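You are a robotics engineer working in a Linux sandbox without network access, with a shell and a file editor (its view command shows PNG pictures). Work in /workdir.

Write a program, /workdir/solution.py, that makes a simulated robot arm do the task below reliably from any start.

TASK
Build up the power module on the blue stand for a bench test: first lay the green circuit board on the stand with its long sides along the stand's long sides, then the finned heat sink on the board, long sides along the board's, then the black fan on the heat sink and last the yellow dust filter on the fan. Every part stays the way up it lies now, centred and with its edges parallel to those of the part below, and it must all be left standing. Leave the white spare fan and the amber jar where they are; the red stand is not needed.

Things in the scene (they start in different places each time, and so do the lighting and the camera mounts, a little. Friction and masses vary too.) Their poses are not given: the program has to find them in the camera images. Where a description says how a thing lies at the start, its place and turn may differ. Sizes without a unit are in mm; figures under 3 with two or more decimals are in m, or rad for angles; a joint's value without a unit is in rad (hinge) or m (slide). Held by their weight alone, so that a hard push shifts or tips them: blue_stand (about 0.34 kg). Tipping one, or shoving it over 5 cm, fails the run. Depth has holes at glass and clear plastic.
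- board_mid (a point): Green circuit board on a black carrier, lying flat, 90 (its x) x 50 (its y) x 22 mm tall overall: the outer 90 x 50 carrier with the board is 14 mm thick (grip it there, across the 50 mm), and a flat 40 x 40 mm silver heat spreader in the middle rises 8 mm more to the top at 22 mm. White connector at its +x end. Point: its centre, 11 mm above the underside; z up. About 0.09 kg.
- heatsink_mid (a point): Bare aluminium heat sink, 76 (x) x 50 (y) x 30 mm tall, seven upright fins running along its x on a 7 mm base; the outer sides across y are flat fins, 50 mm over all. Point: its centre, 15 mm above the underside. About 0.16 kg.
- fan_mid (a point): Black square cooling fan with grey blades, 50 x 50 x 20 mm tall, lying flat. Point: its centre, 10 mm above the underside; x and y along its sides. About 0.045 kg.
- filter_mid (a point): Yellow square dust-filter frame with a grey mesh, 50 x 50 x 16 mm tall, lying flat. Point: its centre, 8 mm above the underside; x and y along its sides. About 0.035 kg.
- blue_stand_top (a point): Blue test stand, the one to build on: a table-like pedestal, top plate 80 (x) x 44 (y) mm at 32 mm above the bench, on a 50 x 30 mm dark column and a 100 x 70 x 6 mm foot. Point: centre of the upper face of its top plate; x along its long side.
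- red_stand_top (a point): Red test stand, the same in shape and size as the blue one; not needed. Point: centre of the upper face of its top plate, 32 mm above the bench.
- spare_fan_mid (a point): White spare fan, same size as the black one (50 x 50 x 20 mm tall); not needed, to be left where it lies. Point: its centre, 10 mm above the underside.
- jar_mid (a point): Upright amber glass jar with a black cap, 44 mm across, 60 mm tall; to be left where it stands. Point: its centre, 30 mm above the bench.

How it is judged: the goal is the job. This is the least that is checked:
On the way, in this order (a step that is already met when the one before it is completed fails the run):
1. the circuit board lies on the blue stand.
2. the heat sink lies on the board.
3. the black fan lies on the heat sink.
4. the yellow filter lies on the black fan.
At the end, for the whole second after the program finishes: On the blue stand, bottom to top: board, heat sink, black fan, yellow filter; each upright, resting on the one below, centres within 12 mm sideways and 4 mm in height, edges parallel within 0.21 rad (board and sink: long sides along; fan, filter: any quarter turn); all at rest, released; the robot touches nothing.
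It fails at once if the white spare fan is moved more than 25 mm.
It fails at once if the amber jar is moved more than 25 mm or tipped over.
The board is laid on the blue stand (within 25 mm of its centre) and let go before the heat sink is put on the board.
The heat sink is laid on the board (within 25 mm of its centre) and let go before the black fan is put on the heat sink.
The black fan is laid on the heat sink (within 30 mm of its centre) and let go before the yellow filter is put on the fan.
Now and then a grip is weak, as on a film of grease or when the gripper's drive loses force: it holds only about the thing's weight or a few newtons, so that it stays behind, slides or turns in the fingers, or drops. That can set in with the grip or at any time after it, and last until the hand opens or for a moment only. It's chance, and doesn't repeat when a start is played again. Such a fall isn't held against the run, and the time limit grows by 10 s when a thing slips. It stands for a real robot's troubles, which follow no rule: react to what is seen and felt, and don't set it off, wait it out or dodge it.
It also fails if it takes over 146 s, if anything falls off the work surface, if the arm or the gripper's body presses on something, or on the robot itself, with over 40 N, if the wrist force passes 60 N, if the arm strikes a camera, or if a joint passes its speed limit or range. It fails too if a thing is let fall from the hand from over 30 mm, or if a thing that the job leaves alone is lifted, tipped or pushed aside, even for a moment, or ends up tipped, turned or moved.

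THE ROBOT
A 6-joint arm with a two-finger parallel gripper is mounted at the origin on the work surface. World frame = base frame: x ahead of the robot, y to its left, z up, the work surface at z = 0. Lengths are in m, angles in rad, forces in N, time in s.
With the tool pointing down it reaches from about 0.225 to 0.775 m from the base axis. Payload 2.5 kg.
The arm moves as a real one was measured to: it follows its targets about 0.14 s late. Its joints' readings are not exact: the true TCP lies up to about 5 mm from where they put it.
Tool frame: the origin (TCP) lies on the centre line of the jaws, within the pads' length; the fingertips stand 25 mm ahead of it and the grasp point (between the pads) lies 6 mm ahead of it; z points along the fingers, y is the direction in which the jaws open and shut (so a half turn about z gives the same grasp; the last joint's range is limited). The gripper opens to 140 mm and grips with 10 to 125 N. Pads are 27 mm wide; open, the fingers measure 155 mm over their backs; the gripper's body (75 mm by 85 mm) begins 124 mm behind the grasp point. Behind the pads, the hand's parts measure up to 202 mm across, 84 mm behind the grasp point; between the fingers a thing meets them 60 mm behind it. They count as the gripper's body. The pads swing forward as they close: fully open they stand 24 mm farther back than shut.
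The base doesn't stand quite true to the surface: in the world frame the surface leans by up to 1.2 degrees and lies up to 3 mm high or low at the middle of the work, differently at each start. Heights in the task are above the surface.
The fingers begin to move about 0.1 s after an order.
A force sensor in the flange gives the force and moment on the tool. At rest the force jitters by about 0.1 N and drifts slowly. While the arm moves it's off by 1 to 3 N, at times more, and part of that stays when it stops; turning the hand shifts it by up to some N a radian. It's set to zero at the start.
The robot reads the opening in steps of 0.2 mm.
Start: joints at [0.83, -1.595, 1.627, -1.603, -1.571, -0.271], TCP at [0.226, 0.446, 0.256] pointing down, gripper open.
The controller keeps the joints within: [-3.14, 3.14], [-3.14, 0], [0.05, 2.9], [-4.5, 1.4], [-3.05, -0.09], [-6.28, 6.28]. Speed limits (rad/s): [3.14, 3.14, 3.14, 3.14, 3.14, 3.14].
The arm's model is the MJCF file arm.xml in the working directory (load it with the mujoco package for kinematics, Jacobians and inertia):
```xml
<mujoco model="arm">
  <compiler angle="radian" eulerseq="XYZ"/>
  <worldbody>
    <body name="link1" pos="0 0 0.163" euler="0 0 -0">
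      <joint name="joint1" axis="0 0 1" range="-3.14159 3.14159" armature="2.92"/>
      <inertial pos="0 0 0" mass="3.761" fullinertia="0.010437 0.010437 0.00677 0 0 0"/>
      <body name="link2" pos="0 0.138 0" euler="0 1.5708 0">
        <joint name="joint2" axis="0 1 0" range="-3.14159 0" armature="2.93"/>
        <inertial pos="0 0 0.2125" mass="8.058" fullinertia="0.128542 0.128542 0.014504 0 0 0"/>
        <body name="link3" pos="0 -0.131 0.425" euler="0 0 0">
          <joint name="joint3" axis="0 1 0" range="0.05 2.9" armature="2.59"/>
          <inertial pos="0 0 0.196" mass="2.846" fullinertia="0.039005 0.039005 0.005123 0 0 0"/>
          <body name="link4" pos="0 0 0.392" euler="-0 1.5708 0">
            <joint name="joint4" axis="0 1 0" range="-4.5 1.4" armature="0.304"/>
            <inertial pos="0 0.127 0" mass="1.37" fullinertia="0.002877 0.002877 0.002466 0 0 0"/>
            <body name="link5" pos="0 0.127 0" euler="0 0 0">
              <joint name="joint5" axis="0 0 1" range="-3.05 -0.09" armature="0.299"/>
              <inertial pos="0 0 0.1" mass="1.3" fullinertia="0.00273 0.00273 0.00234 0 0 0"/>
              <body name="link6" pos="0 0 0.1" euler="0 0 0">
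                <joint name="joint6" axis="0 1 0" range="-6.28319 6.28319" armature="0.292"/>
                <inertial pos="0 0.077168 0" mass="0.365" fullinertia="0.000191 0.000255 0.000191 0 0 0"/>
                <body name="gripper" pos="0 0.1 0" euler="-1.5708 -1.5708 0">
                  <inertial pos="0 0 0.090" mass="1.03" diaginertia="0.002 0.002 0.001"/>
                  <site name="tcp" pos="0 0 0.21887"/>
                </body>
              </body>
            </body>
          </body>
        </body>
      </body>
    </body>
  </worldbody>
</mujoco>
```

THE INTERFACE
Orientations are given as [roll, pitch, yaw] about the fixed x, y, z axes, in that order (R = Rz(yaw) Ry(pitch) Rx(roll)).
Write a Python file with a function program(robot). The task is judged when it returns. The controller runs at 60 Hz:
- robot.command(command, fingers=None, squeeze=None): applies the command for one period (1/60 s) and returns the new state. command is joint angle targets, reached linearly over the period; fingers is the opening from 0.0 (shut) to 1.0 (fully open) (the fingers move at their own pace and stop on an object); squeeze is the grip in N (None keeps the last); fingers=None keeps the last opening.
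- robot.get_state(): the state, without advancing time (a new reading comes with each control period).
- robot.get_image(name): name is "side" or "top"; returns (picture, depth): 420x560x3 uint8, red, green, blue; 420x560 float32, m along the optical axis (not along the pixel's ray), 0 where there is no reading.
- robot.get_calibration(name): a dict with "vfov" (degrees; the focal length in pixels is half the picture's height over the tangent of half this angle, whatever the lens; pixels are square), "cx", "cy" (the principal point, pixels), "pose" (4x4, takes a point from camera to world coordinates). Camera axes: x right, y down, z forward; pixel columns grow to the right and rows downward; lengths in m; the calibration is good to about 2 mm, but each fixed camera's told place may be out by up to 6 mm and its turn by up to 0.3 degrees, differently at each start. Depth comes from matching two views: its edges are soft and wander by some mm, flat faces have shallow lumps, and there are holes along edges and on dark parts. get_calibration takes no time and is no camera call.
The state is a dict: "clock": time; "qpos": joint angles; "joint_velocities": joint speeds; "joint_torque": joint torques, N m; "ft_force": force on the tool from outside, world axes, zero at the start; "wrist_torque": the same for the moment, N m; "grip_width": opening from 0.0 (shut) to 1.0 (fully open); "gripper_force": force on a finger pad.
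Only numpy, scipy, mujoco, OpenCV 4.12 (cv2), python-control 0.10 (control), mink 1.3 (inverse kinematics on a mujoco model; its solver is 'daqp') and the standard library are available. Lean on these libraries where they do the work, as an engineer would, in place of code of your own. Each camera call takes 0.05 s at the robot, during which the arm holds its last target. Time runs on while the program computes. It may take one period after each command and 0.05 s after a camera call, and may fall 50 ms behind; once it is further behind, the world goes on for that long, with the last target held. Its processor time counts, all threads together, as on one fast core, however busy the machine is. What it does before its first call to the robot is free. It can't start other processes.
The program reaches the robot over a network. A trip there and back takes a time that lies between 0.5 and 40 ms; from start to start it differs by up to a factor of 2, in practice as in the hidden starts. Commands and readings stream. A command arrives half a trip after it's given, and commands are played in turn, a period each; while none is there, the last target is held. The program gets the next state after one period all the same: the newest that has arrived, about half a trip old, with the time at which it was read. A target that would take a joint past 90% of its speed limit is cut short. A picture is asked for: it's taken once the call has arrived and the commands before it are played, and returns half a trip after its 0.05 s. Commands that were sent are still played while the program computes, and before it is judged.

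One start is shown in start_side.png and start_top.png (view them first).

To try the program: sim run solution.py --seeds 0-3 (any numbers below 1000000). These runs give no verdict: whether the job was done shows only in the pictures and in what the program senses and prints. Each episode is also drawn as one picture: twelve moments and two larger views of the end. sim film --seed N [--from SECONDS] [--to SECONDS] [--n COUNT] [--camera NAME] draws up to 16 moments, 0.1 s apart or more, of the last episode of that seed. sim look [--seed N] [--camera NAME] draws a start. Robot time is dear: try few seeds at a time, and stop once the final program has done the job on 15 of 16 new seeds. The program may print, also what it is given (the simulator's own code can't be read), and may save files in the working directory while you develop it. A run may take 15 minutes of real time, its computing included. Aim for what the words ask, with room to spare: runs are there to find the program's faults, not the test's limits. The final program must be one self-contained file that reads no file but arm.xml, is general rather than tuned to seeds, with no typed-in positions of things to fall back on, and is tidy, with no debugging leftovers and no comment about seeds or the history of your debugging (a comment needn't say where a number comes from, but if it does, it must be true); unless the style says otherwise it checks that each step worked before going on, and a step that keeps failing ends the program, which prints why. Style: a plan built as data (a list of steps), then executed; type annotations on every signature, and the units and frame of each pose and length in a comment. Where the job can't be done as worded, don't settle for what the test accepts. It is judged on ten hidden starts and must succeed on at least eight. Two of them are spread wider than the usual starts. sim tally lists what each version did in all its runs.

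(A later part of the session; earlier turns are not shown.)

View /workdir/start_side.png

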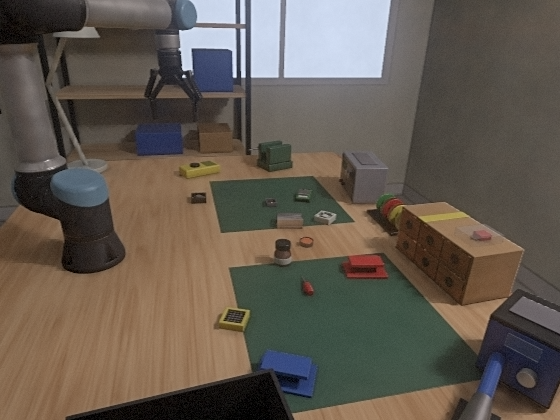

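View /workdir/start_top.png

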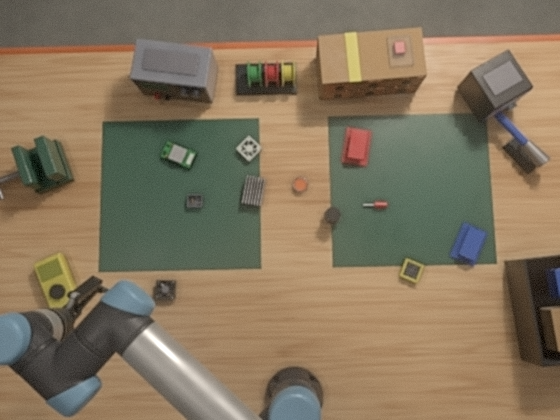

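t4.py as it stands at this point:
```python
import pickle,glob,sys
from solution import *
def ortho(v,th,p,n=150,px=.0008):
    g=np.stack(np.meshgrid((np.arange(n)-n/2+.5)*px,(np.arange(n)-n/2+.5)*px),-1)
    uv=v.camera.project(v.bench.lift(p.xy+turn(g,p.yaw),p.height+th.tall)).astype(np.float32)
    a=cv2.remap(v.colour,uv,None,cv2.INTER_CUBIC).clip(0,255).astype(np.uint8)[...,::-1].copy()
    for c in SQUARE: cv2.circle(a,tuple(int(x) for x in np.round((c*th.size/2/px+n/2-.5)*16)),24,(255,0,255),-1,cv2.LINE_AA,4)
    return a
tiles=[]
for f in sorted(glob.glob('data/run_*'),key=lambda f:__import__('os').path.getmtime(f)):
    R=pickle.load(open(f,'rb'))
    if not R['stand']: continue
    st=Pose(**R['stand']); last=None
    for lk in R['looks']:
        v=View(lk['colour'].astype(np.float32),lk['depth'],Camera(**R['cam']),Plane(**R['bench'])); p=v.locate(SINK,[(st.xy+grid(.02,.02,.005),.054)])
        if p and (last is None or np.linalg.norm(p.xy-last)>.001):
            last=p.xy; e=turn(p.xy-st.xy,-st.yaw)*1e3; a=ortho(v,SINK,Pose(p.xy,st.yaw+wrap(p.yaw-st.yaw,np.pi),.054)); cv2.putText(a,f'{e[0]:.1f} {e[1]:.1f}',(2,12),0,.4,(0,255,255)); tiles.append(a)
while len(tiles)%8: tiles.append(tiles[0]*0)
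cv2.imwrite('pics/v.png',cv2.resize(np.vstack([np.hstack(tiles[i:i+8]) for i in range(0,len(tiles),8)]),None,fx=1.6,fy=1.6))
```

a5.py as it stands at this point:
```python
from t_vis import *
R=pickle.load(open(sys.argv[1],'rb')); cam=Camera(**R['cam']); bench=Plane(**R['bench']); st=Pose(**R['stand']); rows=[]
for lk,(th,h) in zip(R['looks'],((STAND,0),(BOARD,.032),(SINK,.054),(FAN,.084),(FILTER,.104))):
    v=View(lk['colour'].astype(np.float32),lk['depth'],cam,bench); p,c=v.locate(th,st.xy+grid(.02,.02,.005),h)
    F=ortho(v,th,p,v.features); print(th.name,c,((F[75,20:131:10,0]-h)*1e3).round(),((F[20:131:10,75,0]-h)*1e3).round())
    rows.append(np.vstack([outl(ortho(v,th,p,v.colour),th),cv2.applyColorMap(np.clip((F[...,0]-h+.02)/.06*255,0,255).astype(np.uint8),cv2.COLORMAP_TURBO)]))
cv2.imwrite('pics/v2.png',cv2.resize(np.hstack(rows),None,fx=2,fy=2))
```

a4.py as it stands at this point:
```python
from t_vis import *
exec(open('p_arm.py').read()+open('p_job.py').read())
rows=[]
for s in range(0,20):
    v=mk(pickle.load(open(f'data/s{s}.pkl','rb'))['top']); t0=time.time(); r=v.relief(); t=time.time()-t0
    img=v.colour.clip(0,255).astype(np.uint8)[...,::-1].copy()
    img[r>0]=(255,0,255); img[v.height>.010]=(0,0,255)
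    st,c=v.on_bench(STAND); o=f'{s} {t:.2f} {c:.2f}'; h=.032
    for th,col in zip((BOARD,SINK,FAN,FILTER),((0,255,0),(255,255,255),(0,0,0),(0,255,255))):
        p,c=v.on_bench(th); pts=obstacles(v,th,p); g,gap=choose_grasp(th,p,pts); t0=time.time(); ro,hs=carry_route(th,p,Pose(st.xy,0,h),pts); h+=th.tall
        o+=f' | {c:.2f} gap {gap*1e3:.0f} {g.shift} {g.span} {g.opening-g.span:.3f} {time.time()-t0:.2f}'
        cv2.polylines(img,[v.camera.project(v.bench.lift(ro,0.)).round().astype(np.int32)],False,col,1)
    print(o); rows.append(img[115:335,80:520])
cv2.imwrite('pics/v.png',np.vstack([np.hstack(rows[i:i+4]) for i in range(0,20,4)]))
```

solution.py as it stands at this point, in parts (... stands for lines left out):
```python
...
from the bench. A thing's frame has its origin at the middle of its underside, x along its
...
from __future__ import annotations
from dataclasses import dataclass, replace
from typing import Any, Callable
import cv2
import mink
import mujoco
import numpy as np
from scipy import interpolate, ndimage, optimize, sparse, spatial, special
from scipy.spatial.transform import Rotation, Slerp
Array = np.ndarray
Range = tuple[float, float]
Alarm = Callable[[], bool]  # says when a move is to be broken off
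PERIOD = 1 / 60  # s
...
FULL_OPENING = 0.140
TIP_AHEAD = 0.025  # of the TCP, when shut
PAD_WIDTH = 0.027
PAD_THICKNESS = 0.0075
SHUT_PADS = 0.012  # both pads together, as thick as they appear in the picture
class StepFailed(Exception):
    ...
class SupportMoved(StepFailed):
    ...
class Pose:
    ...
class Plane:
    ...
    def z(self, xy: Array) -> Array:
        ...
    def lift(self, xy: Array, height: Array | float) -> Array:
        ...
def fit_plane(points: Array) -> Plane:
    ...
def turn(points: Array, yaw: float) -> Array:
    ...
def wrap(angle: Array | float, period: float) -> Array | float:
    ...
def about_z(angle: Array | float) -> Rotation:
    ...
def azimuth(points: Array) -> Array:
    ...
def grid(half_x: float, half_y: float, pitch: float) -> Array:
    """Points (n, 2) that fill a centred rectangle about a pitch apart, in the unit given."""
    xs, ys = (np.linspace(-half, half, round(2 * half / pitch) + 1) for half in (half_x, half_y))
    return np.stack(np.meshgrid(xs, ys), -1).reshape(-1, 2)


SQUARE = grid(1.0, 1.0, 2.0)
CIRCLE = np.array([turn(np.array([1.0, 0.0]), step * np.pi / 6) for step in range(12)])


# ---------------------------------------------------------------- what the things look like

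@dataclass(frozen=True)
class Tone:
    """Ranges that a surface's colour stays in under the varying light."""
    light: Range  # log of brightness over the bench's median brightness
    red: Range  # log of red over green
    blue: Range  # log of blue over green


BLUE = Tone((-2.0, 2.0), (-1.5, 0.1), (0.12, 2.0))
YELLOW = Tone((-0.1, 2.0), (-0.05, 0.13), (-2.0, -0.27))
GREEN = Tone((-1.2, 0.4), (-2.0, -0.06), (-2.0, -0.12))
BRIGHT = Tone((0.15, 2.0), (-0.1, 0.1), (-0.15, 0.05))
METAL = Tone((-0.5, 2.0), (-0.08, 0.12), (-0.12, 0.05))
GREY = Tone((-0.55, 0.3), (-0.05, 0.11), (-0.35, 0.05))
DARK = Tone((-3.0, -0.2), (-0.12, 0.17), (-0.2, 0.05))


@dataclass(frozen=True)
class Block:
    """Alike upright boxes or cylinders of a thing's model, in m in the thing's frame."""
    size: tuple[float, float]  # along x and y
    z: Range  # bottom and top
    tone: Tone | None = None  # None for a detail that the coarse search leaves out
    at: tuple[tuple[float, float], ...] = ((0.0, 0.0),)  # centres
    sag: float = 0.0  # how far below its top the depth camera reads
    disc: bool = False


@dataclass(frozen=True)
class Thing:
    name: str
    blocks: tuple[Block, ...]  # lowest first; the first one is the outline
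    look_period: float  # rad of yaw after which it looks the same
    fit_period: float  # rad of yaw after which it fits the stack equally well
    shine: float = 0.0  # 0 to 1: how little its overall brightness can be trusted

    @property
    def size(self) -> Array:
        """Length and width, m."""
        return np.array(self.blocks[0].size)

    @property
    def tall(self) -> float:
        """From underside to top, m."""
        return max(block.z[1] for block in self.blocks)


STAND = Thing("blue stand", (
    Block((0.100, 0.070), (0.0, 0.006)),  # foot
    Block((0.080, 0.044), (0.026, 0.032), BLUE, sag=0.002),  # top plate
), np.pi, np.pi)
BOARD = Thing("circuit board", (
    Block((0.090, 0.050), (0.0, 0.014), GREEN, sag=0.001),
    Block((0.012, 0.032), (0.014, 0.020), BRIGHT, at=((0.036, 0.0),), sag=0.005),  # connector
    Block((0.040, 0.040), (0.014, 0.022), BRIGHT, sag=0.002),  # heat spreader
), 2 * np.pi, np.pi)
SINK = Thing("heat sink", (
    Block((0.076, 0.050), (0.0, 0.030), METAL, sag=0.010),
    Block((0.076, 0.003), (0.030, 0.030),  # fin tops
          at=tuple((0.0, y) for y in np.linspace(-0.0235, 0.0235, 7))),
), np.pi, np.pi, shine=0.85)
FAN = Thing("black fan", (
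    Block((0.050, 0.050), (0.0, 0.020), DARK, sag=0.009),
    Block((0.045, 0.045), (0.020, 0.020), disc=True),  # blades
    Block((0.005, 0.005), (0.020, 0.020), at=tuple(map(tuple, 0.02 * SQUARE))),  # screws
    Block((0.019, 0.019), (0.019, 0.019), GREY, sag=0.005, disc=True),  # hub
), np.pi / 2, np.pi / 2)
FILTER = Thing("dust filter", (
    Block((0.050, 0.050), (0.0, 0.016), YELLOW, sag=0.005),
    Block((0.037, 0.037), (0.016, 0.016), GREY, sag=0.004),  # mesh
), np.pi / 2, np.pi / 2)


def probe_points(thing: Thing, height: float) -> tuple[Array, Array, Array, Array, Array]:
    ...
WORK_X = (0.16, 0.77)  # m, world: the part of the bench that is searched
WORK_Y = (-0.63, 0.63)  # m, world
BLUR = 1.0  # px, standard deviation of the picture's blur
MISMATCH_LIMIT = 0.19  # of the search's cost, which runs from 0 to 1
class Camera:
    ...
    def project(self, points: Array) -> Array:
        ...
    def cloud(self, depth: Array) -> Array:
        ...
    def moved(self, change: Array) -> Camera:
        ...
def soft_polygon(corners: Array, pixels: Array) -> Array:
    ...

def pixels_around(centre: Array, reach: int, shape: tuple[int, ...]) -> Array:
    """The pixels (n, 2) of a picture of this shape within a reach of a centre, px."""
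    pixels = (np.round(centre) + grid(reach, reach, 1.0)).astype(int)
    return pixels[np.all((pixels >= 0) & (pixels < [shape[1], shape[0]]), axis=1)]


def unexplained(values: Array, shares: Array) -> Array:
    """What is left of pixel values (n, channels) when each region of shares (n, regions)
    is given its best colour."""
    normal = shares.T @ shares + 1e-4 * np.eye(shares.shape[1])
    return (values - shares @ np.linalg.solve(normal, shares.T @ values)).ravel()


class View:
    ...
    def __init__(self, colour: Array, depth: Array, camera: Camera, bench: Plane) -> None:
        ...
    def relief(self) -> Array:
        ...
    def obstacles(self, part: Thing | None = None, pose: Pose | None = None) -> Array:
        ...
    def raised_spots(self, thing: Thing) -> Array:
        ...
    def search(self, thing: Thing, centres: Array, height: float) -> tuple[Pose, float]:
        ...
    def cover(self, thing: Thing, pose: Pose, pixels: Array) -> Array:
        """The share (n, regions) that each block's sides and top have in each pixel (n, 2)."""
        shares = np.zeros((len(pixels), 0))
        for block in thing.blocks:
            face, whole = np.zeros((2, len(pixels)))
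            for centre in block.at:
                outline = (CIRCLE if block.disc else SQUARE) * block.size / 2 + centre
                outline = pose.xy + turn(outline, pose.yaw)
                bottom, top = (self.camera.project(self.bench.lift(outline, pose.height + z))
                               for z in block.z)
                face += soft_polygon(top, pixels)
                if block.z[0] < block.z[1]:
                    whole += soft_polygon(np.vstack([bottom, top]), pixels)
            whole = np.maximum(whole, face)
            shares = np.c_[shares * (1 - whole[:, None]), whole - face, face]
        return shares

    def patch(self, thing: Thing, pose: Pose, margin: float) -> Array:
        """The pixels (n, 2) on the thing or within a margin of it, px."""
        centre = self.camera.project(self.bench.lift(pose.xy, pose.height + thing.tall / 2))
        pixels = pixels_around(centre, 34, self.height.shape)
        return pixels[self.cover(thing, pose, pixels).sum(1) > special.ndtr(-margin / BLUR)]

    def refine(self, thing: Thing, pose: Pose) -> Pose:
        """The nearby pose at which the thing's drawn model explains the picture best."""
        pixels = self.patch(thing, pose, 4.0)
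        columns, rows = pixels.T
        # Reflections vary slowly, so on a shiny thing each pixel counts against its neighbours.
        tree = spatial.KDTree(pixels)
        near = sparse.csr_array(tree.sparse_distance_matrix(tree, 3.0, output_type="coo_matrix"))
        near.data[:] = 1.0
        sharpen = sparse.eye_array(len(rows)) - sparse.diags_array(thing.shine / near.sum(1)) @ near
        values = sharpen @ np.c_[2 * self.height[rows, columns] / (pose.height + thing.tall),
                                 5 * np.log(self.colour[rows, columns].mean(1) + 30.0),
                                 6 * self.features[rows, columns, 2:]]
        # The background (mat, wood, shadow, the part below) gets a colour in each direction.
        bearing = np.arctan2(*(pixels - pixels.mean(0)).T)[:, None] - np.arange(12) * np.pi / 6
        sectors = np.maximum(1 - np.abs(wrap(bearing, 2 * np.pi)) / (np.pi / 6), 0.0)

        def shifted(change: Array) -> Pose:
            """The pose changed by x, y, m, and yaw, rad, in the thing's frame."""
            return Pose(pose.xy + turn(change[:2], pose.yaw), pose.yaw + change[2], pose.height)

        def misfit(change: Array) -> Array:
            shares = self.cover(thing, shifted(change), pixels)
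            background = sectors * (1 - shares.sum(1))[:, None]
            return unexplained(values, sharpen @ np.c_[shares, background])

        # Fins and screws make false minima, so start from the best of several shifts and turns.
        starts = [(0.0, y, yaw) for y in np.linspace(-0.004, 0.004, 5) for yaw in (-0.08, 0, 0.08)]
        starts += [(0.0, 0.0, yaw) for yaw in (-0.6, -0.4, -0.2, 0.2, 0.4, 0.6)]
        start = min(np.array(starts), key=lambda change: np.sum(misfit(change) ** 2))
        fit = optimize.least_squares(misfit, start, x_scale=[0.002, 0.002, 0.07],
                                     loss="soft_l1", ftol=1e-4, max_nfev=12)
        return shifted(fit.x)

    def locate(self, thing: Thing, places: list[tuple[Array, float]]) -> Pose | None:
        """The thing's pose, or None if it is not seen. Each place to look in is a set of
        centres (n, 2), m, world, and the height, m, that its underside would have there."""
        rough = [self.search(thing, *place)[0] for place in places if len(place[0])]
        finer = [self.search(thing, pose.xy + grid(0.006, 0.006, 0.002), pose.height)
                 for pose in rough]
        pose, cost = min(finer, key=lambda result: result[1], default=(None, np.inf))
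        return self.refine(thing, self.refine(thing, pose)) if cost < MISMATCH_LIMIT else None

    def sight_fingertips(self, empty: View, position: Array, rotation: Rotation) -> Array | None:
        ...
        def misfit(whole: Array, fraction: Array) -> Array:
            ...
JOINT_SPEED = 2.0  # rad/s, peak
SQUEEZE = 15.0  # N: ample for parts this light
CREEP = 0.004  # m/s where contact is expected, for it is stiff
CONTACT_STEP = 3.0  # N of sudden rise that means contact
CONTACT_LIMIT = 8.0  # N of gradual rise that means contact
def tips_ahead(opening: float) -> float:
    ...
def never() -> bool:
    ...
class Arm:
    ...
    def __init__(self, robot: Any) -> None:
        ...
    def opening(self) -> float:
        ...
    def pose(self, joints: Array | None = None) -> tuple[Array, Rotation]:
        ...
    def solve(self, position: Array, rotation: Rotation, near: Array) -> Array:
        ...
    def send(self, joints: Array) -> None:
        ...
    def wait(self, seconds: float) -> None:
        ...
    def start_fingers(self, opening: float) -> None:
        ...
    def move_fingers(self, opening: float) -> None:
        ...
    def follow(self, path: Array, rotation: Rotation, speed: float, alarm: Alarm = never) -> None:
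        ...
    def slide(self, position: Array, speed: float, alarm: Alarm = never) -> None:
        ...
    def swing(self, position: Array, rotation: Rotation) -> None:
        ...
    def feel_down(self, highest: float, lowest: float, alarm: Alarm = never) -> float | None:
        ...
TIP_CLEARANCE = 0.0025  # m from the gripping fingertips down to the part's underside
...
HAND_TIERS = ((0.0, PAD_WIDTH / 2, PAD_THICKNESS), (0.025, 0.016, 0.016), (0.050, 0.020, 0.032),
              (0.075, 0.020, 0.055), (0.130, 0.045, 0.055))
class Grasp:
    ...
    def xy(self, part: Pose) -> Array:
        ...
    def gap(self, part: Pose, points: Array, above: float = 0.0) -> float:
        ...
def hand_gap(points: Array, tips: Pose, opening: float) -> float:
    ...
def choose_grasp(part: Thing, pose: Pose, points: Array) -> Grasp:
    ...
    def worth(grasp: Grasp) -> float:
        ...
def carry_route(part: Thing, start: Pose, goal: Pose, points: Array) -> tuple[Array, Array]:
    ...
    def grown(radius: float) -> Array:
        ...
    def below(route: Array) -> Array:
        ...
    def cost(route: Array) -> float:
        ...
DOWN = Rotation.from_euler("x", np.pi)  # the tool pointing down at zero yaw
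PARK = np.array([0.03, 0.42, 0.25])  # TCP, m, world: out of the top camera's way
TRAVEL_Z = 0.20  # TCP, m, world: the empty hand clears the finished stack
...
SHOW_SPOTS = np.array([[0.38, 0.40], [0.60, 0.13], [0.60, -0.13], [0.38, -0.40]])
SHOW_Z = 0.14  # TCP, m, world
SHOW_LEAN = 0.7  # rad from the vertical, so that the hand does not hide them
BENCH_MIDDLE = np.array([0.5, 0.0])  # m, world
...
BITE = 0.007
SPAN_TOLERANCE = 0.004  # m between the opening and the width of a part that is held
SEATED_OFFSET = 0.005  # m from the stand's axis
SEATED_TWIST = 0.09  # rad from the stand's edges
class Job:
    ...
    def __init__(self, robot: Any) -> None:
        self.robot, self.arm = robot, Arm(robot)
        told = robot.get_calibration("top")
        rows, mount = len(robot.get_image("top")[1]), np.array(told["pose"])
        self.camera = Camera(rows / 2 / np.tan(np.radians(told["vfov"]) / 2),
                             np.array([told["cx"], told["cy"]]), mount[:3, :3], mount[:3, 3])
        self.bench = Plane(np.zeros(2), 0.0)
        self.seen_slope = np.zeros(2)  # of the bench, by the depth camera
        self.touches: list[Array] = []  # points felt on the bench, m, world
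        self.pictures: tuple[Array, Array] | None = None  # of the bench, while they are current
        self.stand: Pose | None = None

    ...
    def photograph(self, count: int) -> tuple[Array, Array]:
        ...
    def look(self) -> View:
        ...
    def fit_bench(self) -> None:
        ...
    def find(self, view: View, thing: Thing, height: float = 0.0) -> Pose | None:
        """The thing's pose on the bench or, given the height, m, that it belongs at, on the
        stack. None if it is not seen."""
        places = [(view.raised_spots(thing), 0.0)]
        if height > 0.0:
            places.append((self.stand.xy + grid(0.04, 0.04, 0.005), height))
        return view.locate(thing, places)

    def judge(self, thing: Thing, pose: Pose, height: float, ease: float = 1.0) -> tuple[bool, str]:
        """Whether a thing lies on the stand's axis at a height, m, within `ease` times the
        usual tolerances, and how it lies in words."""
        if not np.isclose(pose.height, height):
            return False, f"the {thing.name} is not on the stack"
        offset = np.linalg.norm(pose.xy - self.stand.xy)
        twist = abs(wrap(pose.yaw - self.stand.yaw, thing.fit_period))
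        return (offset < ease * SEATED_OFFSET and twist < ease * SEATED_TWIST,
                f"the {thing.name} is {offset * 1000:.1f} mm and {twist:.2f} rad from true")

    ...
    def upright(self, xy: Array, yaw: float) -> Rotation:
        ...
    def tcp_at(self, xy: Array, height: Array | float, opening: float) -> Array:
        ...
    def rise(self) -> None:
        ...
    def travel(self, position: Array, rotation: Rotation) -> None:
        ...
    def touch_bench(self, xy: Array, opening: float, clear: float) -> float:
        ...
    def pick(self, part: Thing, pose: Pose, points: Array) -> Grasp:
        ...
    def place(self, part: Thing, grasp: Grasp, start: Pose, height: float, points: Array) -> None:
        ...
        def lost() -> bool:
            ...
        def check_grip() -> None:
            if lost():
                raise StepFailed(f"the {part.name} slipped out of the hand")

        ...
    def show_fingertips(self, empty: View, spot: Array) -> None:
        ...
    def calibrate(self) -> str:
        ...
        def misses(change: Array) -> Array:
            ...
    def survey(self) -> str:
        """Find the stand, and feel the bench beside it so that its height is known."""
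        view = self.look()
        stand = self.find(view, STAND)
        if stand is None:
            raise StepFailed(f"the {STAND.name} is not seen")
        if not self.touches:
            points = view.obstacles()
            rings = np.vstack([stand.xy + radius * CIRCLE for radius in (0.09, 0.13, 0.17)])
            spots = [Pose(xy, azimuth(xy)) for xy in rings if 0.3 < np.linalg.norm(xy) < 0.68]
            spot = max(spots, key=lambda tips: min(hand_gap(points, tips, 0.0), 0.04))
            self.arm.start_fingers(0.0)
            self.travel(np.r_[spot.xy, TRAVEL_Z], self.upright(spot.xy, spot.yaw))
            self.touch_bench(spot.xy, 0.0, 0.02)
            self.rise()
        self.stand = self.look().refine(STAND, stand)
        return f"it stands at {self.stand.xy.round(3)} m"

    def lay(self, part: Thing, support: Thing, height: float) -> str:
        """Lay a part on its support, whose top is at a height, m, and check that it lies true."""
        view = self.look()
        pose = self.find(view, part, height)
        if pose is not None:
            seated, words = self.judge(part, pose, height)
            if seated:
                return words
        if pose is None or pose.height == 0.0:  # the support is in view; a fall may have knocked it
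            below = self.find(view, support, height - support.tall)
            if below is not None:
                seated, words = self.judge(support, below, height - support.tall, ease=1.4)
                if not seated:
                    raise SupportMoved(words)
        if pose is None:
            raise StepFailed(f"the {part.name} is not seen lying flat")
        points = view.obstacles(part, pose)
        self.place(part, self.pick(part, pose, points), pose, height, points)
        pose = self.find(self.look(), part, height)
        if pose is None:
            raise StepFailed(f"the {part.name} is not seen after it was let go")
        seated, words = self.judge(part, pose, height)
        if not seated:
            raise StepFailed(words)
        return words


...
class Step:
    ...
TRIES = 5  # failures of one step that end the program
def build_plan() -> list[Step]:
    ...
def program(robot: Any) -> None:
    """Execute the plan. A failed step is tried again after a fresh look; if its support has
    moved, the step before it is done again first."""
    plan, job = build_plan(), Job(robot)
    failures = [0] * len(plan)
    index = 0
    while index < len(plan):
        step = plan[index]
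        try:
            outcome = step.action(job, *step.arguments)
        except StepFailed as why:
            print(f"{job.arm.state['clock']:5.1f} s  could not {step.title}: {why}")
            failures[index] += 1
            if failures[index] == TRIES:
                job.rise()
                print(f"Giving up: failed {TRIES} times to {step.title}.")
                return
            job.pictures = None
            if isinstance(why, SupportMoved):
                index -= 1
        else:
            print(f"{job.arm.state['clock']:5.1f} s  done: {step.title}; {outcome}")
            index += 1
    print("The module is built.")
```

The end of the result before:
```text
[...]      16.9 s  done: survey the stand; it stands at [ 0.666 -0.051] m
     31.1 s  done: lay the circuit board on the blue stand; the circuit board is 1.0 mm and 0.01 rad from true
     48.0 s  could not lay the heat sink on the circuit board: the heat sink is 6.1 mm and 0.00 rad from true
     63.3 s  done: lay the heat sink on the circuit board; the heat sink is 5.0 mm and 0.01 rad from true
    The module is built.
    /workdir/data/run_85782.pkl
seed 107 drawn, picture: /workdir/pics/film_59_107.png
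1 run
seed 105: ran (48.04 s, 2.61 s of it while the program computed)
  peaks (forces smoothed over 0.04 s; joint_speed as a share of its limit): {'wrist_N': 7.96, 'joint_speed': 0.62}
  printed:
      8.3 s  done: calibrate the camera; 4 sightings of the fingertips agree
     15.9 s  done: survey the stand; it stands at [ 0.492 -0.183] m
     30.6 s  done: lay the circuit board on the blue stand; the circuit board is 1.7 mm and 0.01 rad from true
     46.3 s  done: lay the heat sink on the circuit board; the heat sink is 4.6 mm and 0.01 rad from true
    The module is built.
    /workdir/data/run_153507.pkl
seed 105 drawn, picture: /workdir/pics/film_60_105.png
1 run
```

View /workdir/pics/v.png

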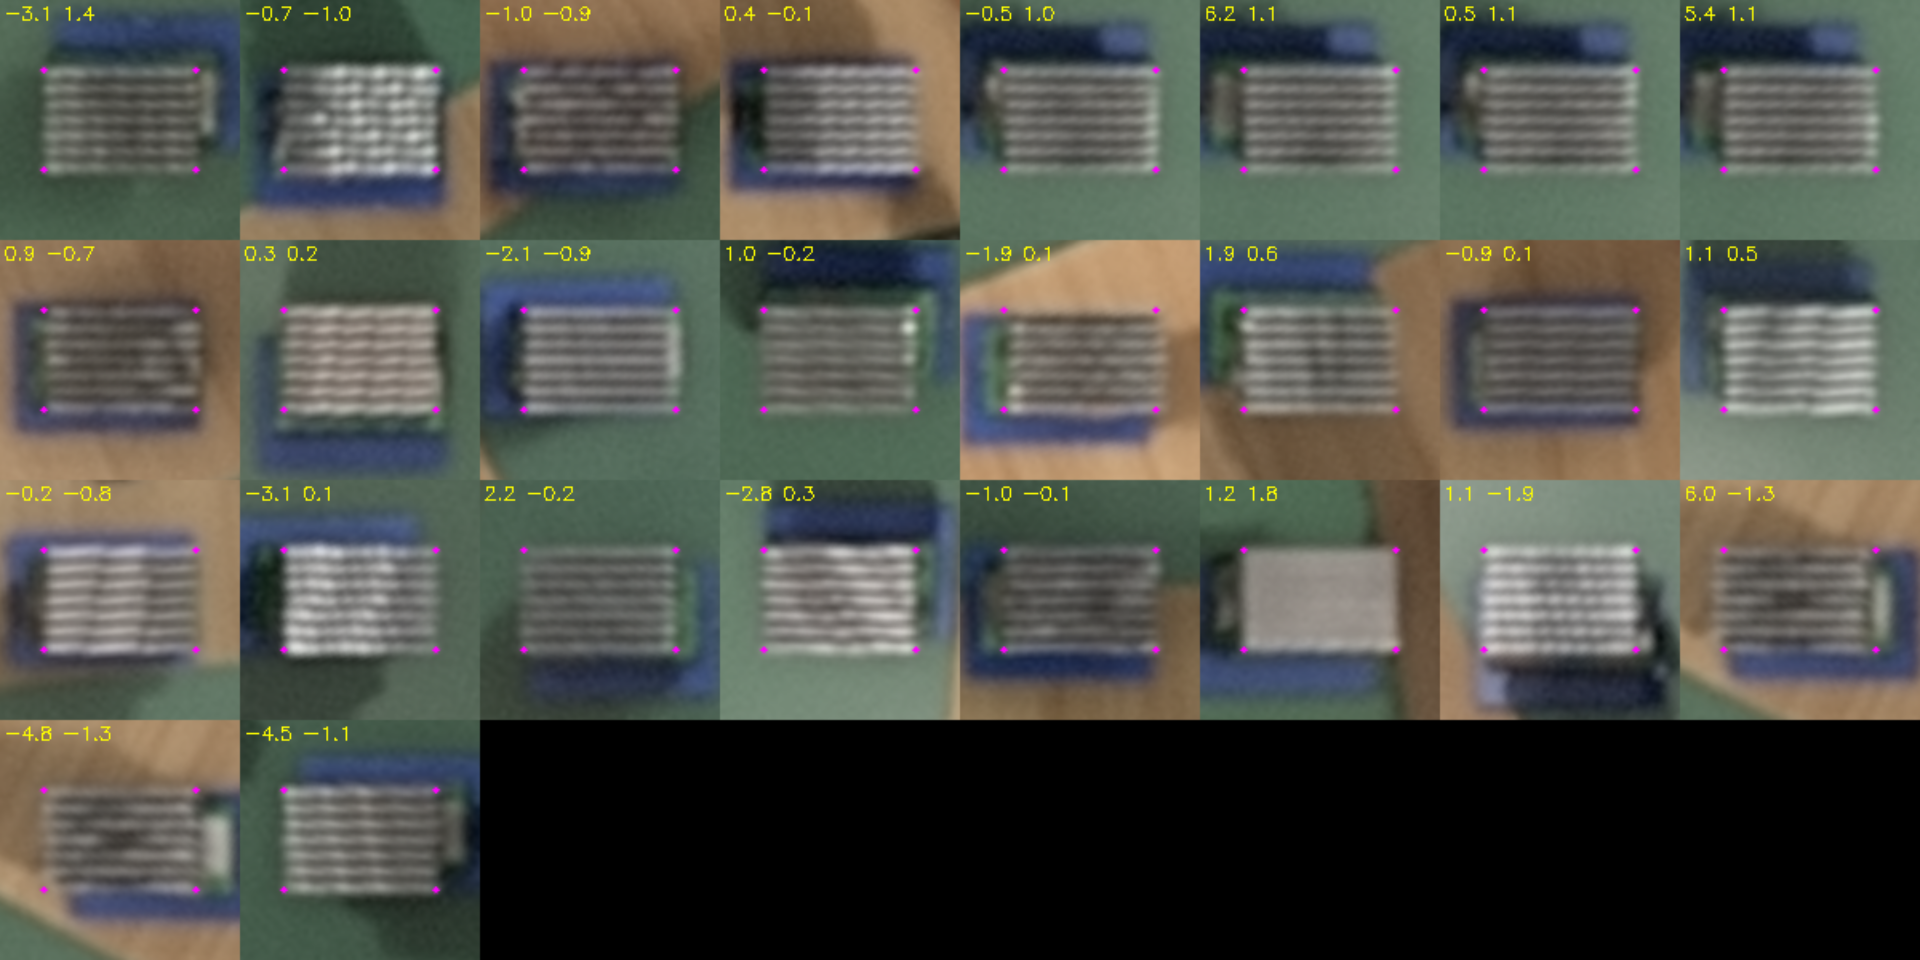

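```bash
cd /workdir; python - <<'E'
s=open('solution.py').read()
def rep(a,b):
    global s
    assert s.count(a)==1,a
    s=s.replace(a,b)
rep('''    shine: float = 0.0  # 0 to 1: how little its overall brightness can be trusted
''','''    shine: float = 0.0  # 0 to 1: how little its overall brightness can be trusted
    contrast: float = 0.0  # least log brightness ratio of its last and first blocks, face up
''')
rep('''    def refine(self, thing: Thing, pose: Pose) -> Pose:
        """The nearby pose at which the thing's drawn model explains the picture best."""''','''    def refine(self, thing: Thing, pose: Pose, stack: dict[Thing, Pose]) -> Pose:
        """The nearby pose at which the thing's drawn model explains the picture best, with the
        lower layers of the stack drawn behind it."""''')
rep('''        # The background (mat, wood, shadow, the part below) gets a colour in each direction.
''','''        # The bench behind (mat, wood, shadow) gets a colour in each direction.
''')
rep('''        sectors = np.maximum(1 - np.abs(wrap(bearing, 2 * np.pi)) / (np.pi / 6), 0.0)
''','''        behind = np.maximum(1 - np.abs(wrap(bearing, 2 * np.pi)) / (np.pi / 6), 0.0)
        for layer, place in stack.items():
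            if place.height + layer.tall / 2 < pose.height:
                behind = overlay(self.cover(layer, place, pixels), behind)
''')
rep('''            shares = self.cover(thing, shifted(change), pixels)
            background = sectors * (1 - shares.sum(1))[:, None]
            return unexplained(values, sharpen @ np.c_[shares, background])
''','''            shares = overlay(self.cover(thing, shifted(change), pixels), behind)
            return unexplained(values, sharpen @ shares)
''')
rep("shares = np.c_[shares * (1 - whole[:, None]), whole - face, face]","shares = overlay(np.c_[whole - face, face], shares)")
rep('''def unexplained(''','''def overlay(front: Array, back: Array) -> Array:
    """The shares (n, regions) that regions have in n pixels when some lie before the others."""
    return np.c_[back * (1 - front.sum(1, keepdims=True)), front]


def unexplained(''')
rep('''    def locate(self, thing: Thing, places: list[tuple[Array, float]]) -> Pose | None:
        """The thing's pose, or None if it is not seen. Each place to look in is a set of
        centres (n, 2), m, world, and the height, m, that its underside would have there."""''','''    def contrast(self, thing: Thing, pose: Pose) -> float:
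        """The size of the log brightness ratio between the tops of its last and first blocks."""
        pixels = self.patch(thing, pose, 0.0)
        shares = self.cover(thing, pose, pixels)
        inner = shares[:, 1::2].sum(1) > 0.95
        light = np.log(self.colour[pixels[inner, 1], pixels[inner, 0]].mean(1) + 8.0)
        tops = np.linalg.lstsq(shares[inner, 1::2], light, rcond=None)[0]
        return abs(tops[-1] - tops[0])

    def locate(self, thing: Thing, places: list[tuple[Array, float]],
               stack: dict[Thing, Pose]) -> Pose | None:
        """The thing's pose, or None if it is not seen face up. Each place to look in is a set
        of centres (n, 2), m, world, and the height, m, that its underside would have there."""''')
rep('''        return self.refine(thing, self.refine(thing, pose)) if cost < MISMATCH_LIMIT else None
''','''        if cost > MISMATCH_LIMIT:
            return None
        pose = self.refine(thing, self.refine(thing, pose, stack), stack)
        return pose if self.contrast(thing, pose) >= thing.contrast else None
''')
rep('''        self.stand: Pose | None = None
''','''        self.stack: dict[Thing, Pose] = {}  # the stand and what lies true on it, lowest first

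    @property
    def stand(self) -> Pose:
        return self.stack[STAND]
''')
rep("return view.locate(thing, places)","return view.locate(thing, places, self.stack)")
rep("self.stand = self.look().refine(STAND, stand)","self.stack = {STAND: self.look().refine(STAND, stand, {})}")
rep('''            if seated:
                return words
''','''            if seated:
                self.stack[part] = pose
                return words
''')
rep('''            raise StepFailed(words)
        return words
''','''            raise StepFailed(words)
        self.stack[part] = pose
        return words
''')
rep("is not seen lying flat","is not seen lying flat and face up")
open('solution.py','w').write(s)
E
cat > t5.py <<'E'
import pickle,glob,os,time
from solution import *
exec(open('t4.py').read().split('tiles=[]')[0].split('import *')[1])
np.set_printoptions(precision=1,suppress=True,linewidth=250)
H={BOARD:.032,SINK:.054,FAN:.084,FILTER:.104}; E={t:[] for t in H}; C={t:[] for t in H}; tiles={t:[] for t in H}; drop=[]
for f in sorted(glob.glob('data/run_*'),key=os.path.getmtime):
    R=pickle.load(open(f,'rb'))
    if not R['stand']: continue
    st=Pose(**R['stand']); stack={STAND:st}; last={}
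    for k,lk in enumerate(R['looks']):
        v=View(lk['colour'].astype(np.float32),lk['depth'],Camera(**R['cam']),Plane(**R['bench']))
        for th,h in H.items():
            p=v.locate(th,[(st.xy+grid(.02,.02,.005),h)],stack)
            if p and (th not in stack or np.linalg.norm(p.xy-stack[th].xy)>.001):
                stack[th]=p; p0=v.locate(th,[(st.xy+grid(.02,.02,.005),h)],{})
                e=[np.r_[turn(q.xy-st.xy,-st.yaw)*1e3,np.degrees(wrap(q.yaw-st.yaw,th.fit_period))] for q in (p0,p)]; E[th].append(e); C[th].append(v.contrast(th,p))
                a=ortho(v,th,Pose(p.xy,st.yaw+wrap(p.yaw-st.yaw,np.pi),h)); cv2.putText(a,f'{e[1][0]:.1f} {e[1][1]:.1f} c{C[th][-1]:.2f}',(2,12),0,.4,(0,255,255)); tiles[th].append(a)
            if th not in stack:
                p=v.locate(th,[(v.raised_spots(th),0.)],{})
                if p and (k==0 or np.linalg.norm(p.xy-last.get(th,p.xy))>.01):
                    C[th].append(v.contrast(th,p))
                    if k: a=ortho(v,th,p); cv2.putText(a,f'{f[-11:-4]} c{C[th][-1]:.2f}',(2,12),0,.4,(0,255,255)); drop.append(a)
                if p: last[th]=p.xy
for th in H:
    e=np.array(E[th]); print(th.name,'contrast',np.sort(C[th])[:6]*100,np.median(C[th]))
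    for i in (0,1): print('  ',np.linalg.norm(e[:,i,:2],axis=1),np.sort(abs(e[:,i,2]))[-5:])
def sheet(t,n):
    while len(t)%10: t.append(t[0]*0)
    cv2.imwrite(n,cv2.resize(np.vstack([np.hstack(t[i:i+10]) for i in range(0,len(t),10)]),None,fx=1.3,fy=1.3))
sheet(tiles[SINK]+tiles[FAN],'pics/v.png'); sheet(drop,'pics/v2.png')
E
OMP_NUM_THREADS=1 OPENBLAS_NUM_THREADS=1 python t5.py
```

View /workdir/pics/v.png

View /workdir/pics/v2.png

```text
circuit board contrast [44.2 44.8 48.9 54.4 54.4 55. ] 0.659035765654032
   [ 2.6  0.4  2.1  0.9  0.8  1.8  2.   2.9  1.2  0.1  0.8  0.3  2.3  2.   0.4  1.3  1.7 19.9  0.8  1.3  4.8  3.7  1.   1.7] [1.2 2.  2.3 3.3 4.9]
   [ 2.6  0.3  1.7  0.2  1.1  1.7  1.8  2.8  1.7  0.7  1.1  0.7  2.4  1.5  0.8  1.6  2.1 19.9  0.4  1.4  4.7  3.4  1.3  1.4] [0.8 1.  2.4 2.9 4.4]
heat sink contrast [ 27.5  32.9 104.4 115.3 141.  148.1] 1.8369381899882744
   [3.4 1.2 1.3 0.4 1.1 6.3 1.2 5.5 1.2 0.4 2.2 1.  1.9 2.  0.9 1.2 0.8 3.1 2.2 2.8 1.  2.2 2.2 6.1 5.  4.6] [0.6 0.6 0.7 1.  1.3]
   [3.5 1.  1.2 1.8 1.3 6.5 1.7 5.6 1.8 0.3 3.7 0.8 0.3 1.9 1.2 1.6 1.  3.  2.1 3.2 0.2 2.  2.  1.4 5.2 4.5] [0.6 0.6 0.7 1.  1.1]
black fan contrast [ 9.2 46.6 47.7 52.  53.1 54.2] 0.7398208486270601
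   [ 2.9  0.9  2.6  2.8  1.2  2.   3.3  1.1  5.2  2.5  0.6  3.4  1.9  0.4  1.8  1.   1.  14.8 13.9  1.3  1.5  3.2  1.3] [ 2.4  3.   3.8 14.  14.6]
   [ 2.9  1.4  2.1  1.   0.8  1.3  3.4  1.   5.4  1.2  0.5  3.1  1.8  0.3  2.1  0.3  0.2 14.3 13.9  1.7  1.9  4.   1.9] [ 2.2  3.3  4.   5.8 13.7]
dust filter contrast [47.4 59.  59.6 63.  65.6 66.3] 0.8611691719378021
   [ 0.3  2.4  1.2  0.4  1.8  0.8  2.4  2.9  1.3  2.   0.4  2.7  1.5  1.2  0.8  2.9  0.4  3.7 15.8  1.4] [1.1 1.1 1.2 1.6 1.8]
   [ 0.2  2.3  1.5  0.8  2.6  0.8  2.1  3.2  2.5  1.8  0.3  3.1  2.1  1.7  1.3  2.4  0.2  2.9 14.4  2.9] [1.1 1.2 1.5 1.9 1.9]
```

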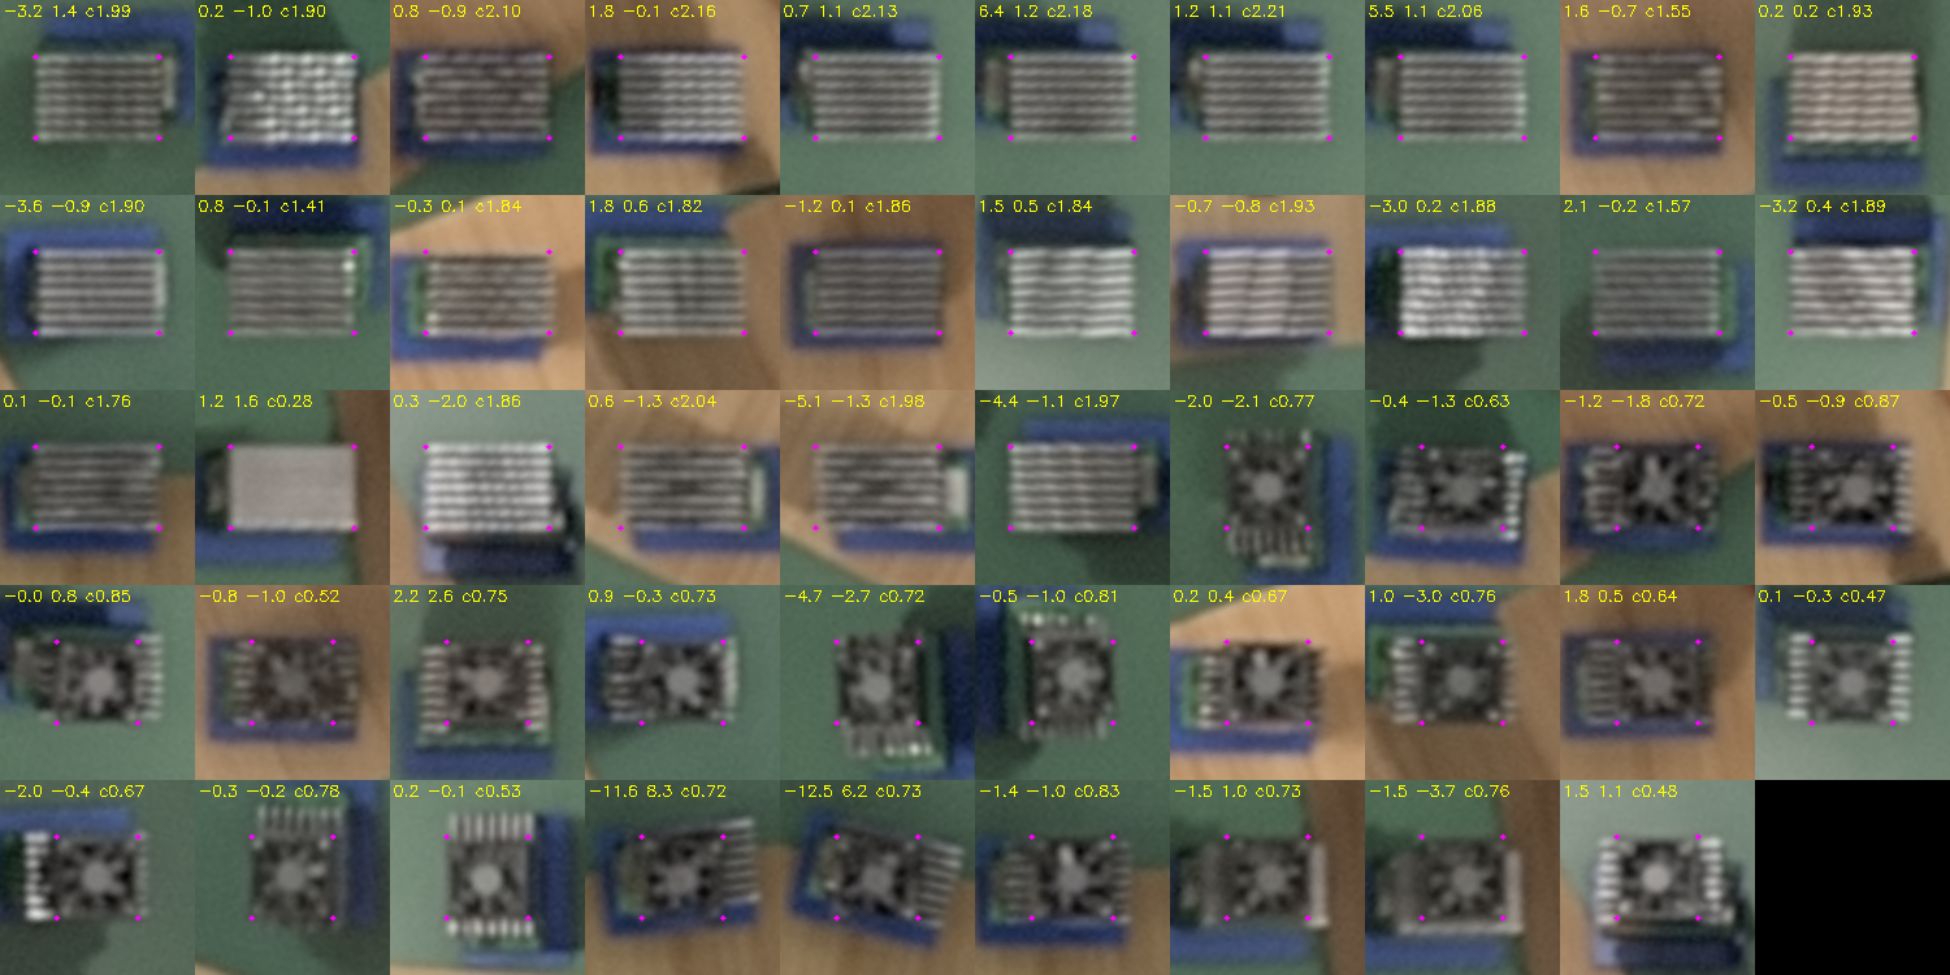

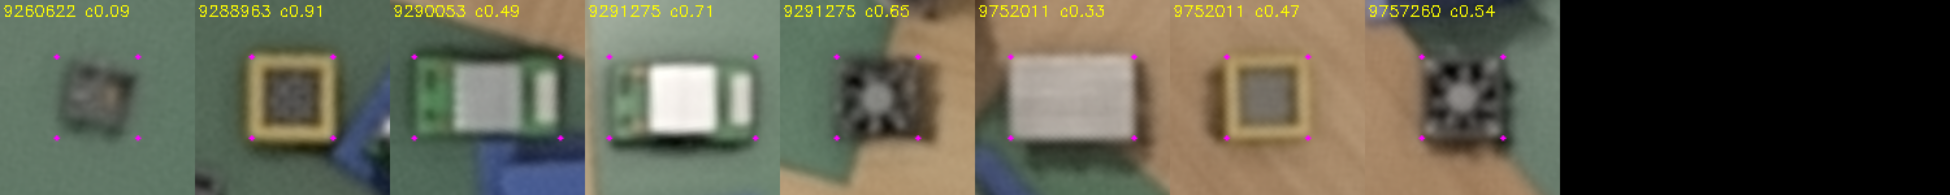

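```bash
cd /workdir; cat > t6.py <<'E'
import pickle,glob,os,time
from solution import *
exec(open('t4.py').read().split('tiles=[]')[0].split('import *')[1])
out={FAN:[],FILTER:[]}
def feat(v,th,p):
    px=v.patch(th,p,0.); sh=v.cover(th,p,px); inner=sh[:,1::2].sum(1)>.95; L=np.log(v.colour.mean(2)+8).astype(np.float32); l=L[px[:,1],px[:,0]]
    t=np.linalg.lstsq(sh[inner,1::2],l[inner],rcond=None)[0]
    if th is FAN: return t[2]-t[0]
    hp=(L-cv2.GaussianBlur(L,(0,0),1.))[px[:,1],px[:,0]]; return hp[sh[:,-1]>.998].std()
for f in sorted(glob.glob('data/run_*'),key=os.path.getmtime):
    R=pickle.load(open(f,'rb'))
    if not R['stand']: continue
    st=Pose(**R['stand']); last={}
    for k,lk in enumerate(R['looks']):
        v=View(lk['colour'].astype(np.float32),lk['depth'],Camera(**R['cam']),Plane(**R['bench']))
        for th,h in ((FAN,.084),(FILTER,.104)):
            if th in last and last[th].height>0: continue
            p=v.locate(th,[(v.raised_spots(th),0.),(st.xy+grid(.02,.02,.005),h)],{})
            if p and (th not in last or np.linalg.norm(p.xy-last[th].xy)>.01):
                last[th]=p; x=feat(v,th,p); a=ortho(v,th,p)[25:125,25:125].copy(); cv2.putText(a,f'{f[-9:-4]} {x:.3f}',(2,10),0,.35,(0,255,255)); out[th].append((x,a))
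rows=[]
for th,o in out.items():
    o.sort(key=lambda z:z[0]); print(th.name,np.round([z[0] for z in o],3)); rows.append(np.hstack([z[1] for z in o[:9]+o[-1:]]))
cv2.imwrite('pics/v.png',cv2.resize(np.vstack(rows),None,fx=1.9,fy=1.9))
E
OMP_NUM_THREADS=1 OPENBLAS_NUM_THREADS=1 python t6.py
```

View /workdir/pics/v.png

```text
black fan [-0.117  0.236  0.411  0.524  0.659  0.836  0.867  0.868  1.019  1.151
  1.158  1.158  1.162  1.174  1.207  1.27   1.283  1.284  1.298  1.302
  1.34   1.348  1.353  1.377  1.39   1.392  1.404  1.462  1.507  1.539
  1.552  1.558  1.654  1.659  1.708  1.799  1.818  1.82   1.832  2.109
  2.153  2.243  2.246  2.26   2.379]
dust filter [0.013 0.018 0.018 0.025 0.025 0.026 0.027 0.027 0.027 0.027 0.027 0.029
 0.03  0.03  0.03  0.03  0.031 0.031 0.031 0.031 0.032 0.034 0.034 0.035
 0.035 0.036 0.036 0.036 0.037 0.037 0.038 0.038 0.038 0.038 0.039 0.039
 0.039 0.041 0.041 0.041 0.042 0.045 0.045 0.047]
```

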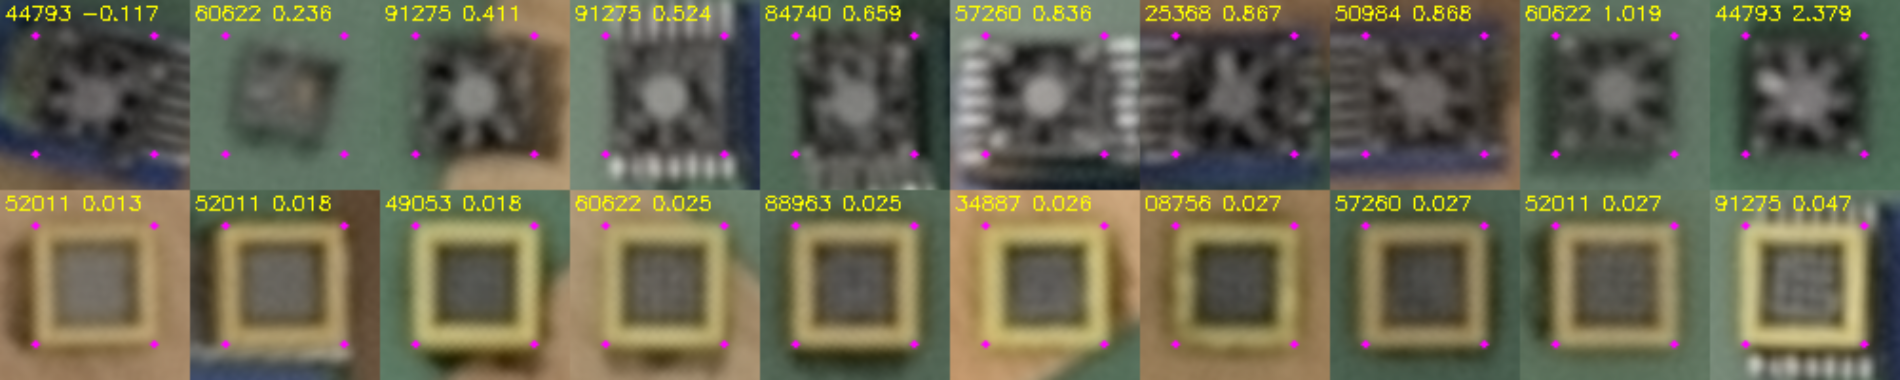

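```bash
cd /workdir; python - <<'E'
s=open('solution.py').read()
def rep(a,b):
    global s
    assert s.count(a)==1,a
    s=s.replace(a,b)
rep("), np.pi, np.pi, shine=0.85)","), np.pi, np.pi, shine=0.85, contrast=0.5)")
rep('''disc=True),  # hub
), np.pi / 2, np.pi / 2)''','''disc=True),  # hub
), np.pi / 2, np.pi / 2, contrast=0.2, faces_alike=True)''')
rep('''  # mesh
), np.pi / 2, np.pi / 2)''','''  # mesh
), np.pi / 2, np.pi / 2, faces_alike=True)''')
rep('''first blocks, face up
''','''first blocks, face up
    faces_alike: bool = False  # the camera cannot tell its underside from its top
''')
rep('''lowest first

    @property
    def stand''','''lowest first
        self.slipped: set[Thing] = set()  # parts that have slipped out of the hand

    @property
    def stand''')
rep('''            if lost():
                raise StepFailed''','''            if lost():
                self.slipped.add(part)
                raise StepFailed''')
rep('''        return (offset < ease * SEATED_OFFSET and twist < ease * SEATED_TWIST,
                f"the {thing.name} is {offset * 1000:.1f} mm and {twist:.2f} rad from true")
''','''        words = f"the {thing.name} is {offset * 1000:.1f} mm and {twist:.2f} rad from true"
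        if thing.faces_alike and thing in self.slipped:
            words += " (whether it turned over when it slipped cannot be seen)"
        return offset < ease * SEATED_OFFSET and twist < ease * SEATED_TWIST, words
''')
rep('print("The module is built.")','print("All steps are done.")')
open('solution.py','w').write(s)
E
cat > t7.py <<'E'
import pickle
from solution import *
o={t:[] for t in (STAND,BOARD,SINK,FAN,FILTER)}
for s in range(20):
    d=pickle.load(open(f'data/s{s}.pkl','rb'))['top']; cal=d['cal']; cam=Camera(210/np.tan(np.radians(cal['vfov'])/2),np.array([cal['cx'],cal['cy']]),cal['pose'][:3,:3],cal['pose'][:3,3])
    fr=d['frames'][:4]; D=np.array([f[1] for f in fr]); v=View(np.mean([f[0] for f in fr],0,dtype=np.float32),D.sum(0)/np.maximum((D>0).sum(0),1),cam,Plane(np.zeros(2),0.))
    for t in o: p=v.locate(t,[(v.raised_spots(t),0.)],{}); o[t].append(v.contrast(t,p) if p else -1)
for t in o: print(t.name,np.round(o[t],1))
E
OMP_NUM_THREADS=1 OPENBLAS_NUM_THREADS=1 python t7.py; awk 'length>100' solution.py; sed -n '/^class Job/,$p' solution.py | sed -n '1,75p'
```

```text
blue stand [0.1 0.3 0.4 0.2 0.4 0.3 0.2 0.5 0.3 0.3 0.2 0.1 0.1 0.5 0.3 0.3 0.4 0.3
 0.2 0.5]
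circuit board [0.5 0.7 0.7 0.7 0.6 0.7 0.4 0.6 0.7 0.6 0.6 0.9 0.6 0.6 0.5 0.7 0.7 0.6
 0.6 0.8]
heat sink [ 1.7  1.5  1.7  1.5  2.1  2.   1.5  2.1  2.2  1.9  1.6  1.  -1.   1.2
  2.   1.5  1.8  1.7  1.8  1.5]
black fan [0.8 0.8 0.9 0.5 1.  0.7 0.8 1.1 0.7 1.1 0.8 0.6 1.  0.6 1.  0.5 1.  0.8
 1.2 0.7]
dust filter [1.  0.9 1.  0.9 0.7 1.  0.8 0.8 1.  0.8 0.9 1.1 0.9 0.9 0.9 0.8 0.9 0.9
 0.8 0.9]
class Job:
    """What is known of the scene, and the actions that the plan is made of."""

    def __init__(self, robot: Any) -> None:
        self.robot, self.arm = robot, Arm(robot)
        told = robot.get_calibration("top")
        rows, mount = len(robot.get_image("top")[1]), np.array(told["pose"])
        self.camera = Camera(rows / 2 / np.tan(np.radians(told["vfov"]) / 2),
                             np.array([told["cx"], told["cy"]]), mount[:3, :3], mount[:3, 3])
        self.bench = Plane(np.zeros(2), 0.0)
        self.seen_slope = np.zeros(2)  # of the bench, by the depth camera
        self.touches: list[Array] = []  # points felt on the bench, m, world
        self.pictures: tuple[Array, Array] | None = None  # of the bench, while they are current
        self.stack: dict[Thing, Pose] = {}  # the stand and what lies true on it, lowest first
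        self.slipped: set[Thing] = set()  # parts that have slipped out of the hand

    @property
    def stand(self) -> Pose:
        return self.stack[STAND]

    # -- sensing

    def photograph(self, count: int) -> tuple[Array, Array]:
        """Colour and depth, m, averaged over several pictures once the arm is still."""
        self.arm.wait(0.45)
        colours, depths = map(np.array, zip(*(self.robot.get_image("top") for _ in range(count))))
        return (colours.mean(0, dtype=np.float32),
                depths.sum(0) / np.maximum(np.count_nonzero(depths, axis=0), 1))

    def look(self) -> View:
        """The bench as it is now, seen with the arm out of the way."""
        if self.pictures is None:
            self.travel(PARK, about_z(azimuth(PARK)) * DOWN)
            self.pictures = self.photograph(4)
        return View(*self.pictures, self.camera, self.bench)

    def fit_bench(self) -> None:
        """Reconcile the slope that was seen with the points that were felt."""
        touches = np.reshape(self.touches, (-1, 3))
        terms = np.vstack([np.eye(3), np.c_[touches[:, :2] - BENCH_MIDDLE, np.ones(len(touches))]])
        values = np.r_[self.seen_slope, 0.0, touches[:, 2]]
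        errors = np.r_[0.004, 0.004, 0.003, [0.0005] * len(touches)]  # slopes, rad; the rest, m
        fit = np.linalg.lstsq(terms / errors[:, None], values / errors, rcond=None)[0]
        self.bench = Plane(fit[:2], fit[2] - fit[:2] @ BENCH_MIDDLE)

    def find(self, view: View, thing: Thing, height: float = 0.0) -> Pose | None:
        """The thing's pose on the bench or, given the height, m, that it belongs at, on the
        stack. None if it is not seen."""
        places = [(view.raised_spots(thing), 0.0)]
        if height > 0.0:
            places.append((self.stand.xy + grid(0.04, 0.04, 0.005), height))
        return view.locate(thing, places, self.stack)

    def judge(self, thing: Thing, pose: Pose, height: float, ease: float = 1.0) -> tuple[bool, str]:
        """Whether a thing lies on the stand's axis at a height, m, within `ease` times the
        usual tolerances, and how it lies in words."""
        if not np.isclose(pose.height, height):
            return False, f"the {thing.name} is not on the stack"
        offset = np.linalg.norm(pose.xy - self.stand.xy)
        twist = abs(wrap(pose.yaw - self.stand.yaw, thing.fit_period))
        words = f"the {thing.name} is {offset * 1000:.1f} mm and {twist:.2f} rad from true"
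        if thing.faces_alike and thing in self.slipped:
            words += " (whether it turned over when it slipped cannot be seen)"
        return offset < ease * SEATED_OFFSET and twist < ease * SEATED_TWIST, words

    # -- moving

    def upright(self, xy: Array, yaw: float) -> Rotation:
        """The tool square to the bench with its x axis at a world yaw, rad, or half a turn on,
        whichever turns the wrist less at world xy, m."""
        lean = Rotation.from_rotvec([self.bench.slope[1], -self.bench.slope[0], 0.0])
        return lean * about_z(azimuth(xy) + wrap(yaw - azimuth(xy), np.pi)) * DOWN

    def tcp_at(self, xy: Array, height: Array | float, opening: float) -> Array:
        """The TCP, m, world, that puts the fingertips over world xy at a height and an
```

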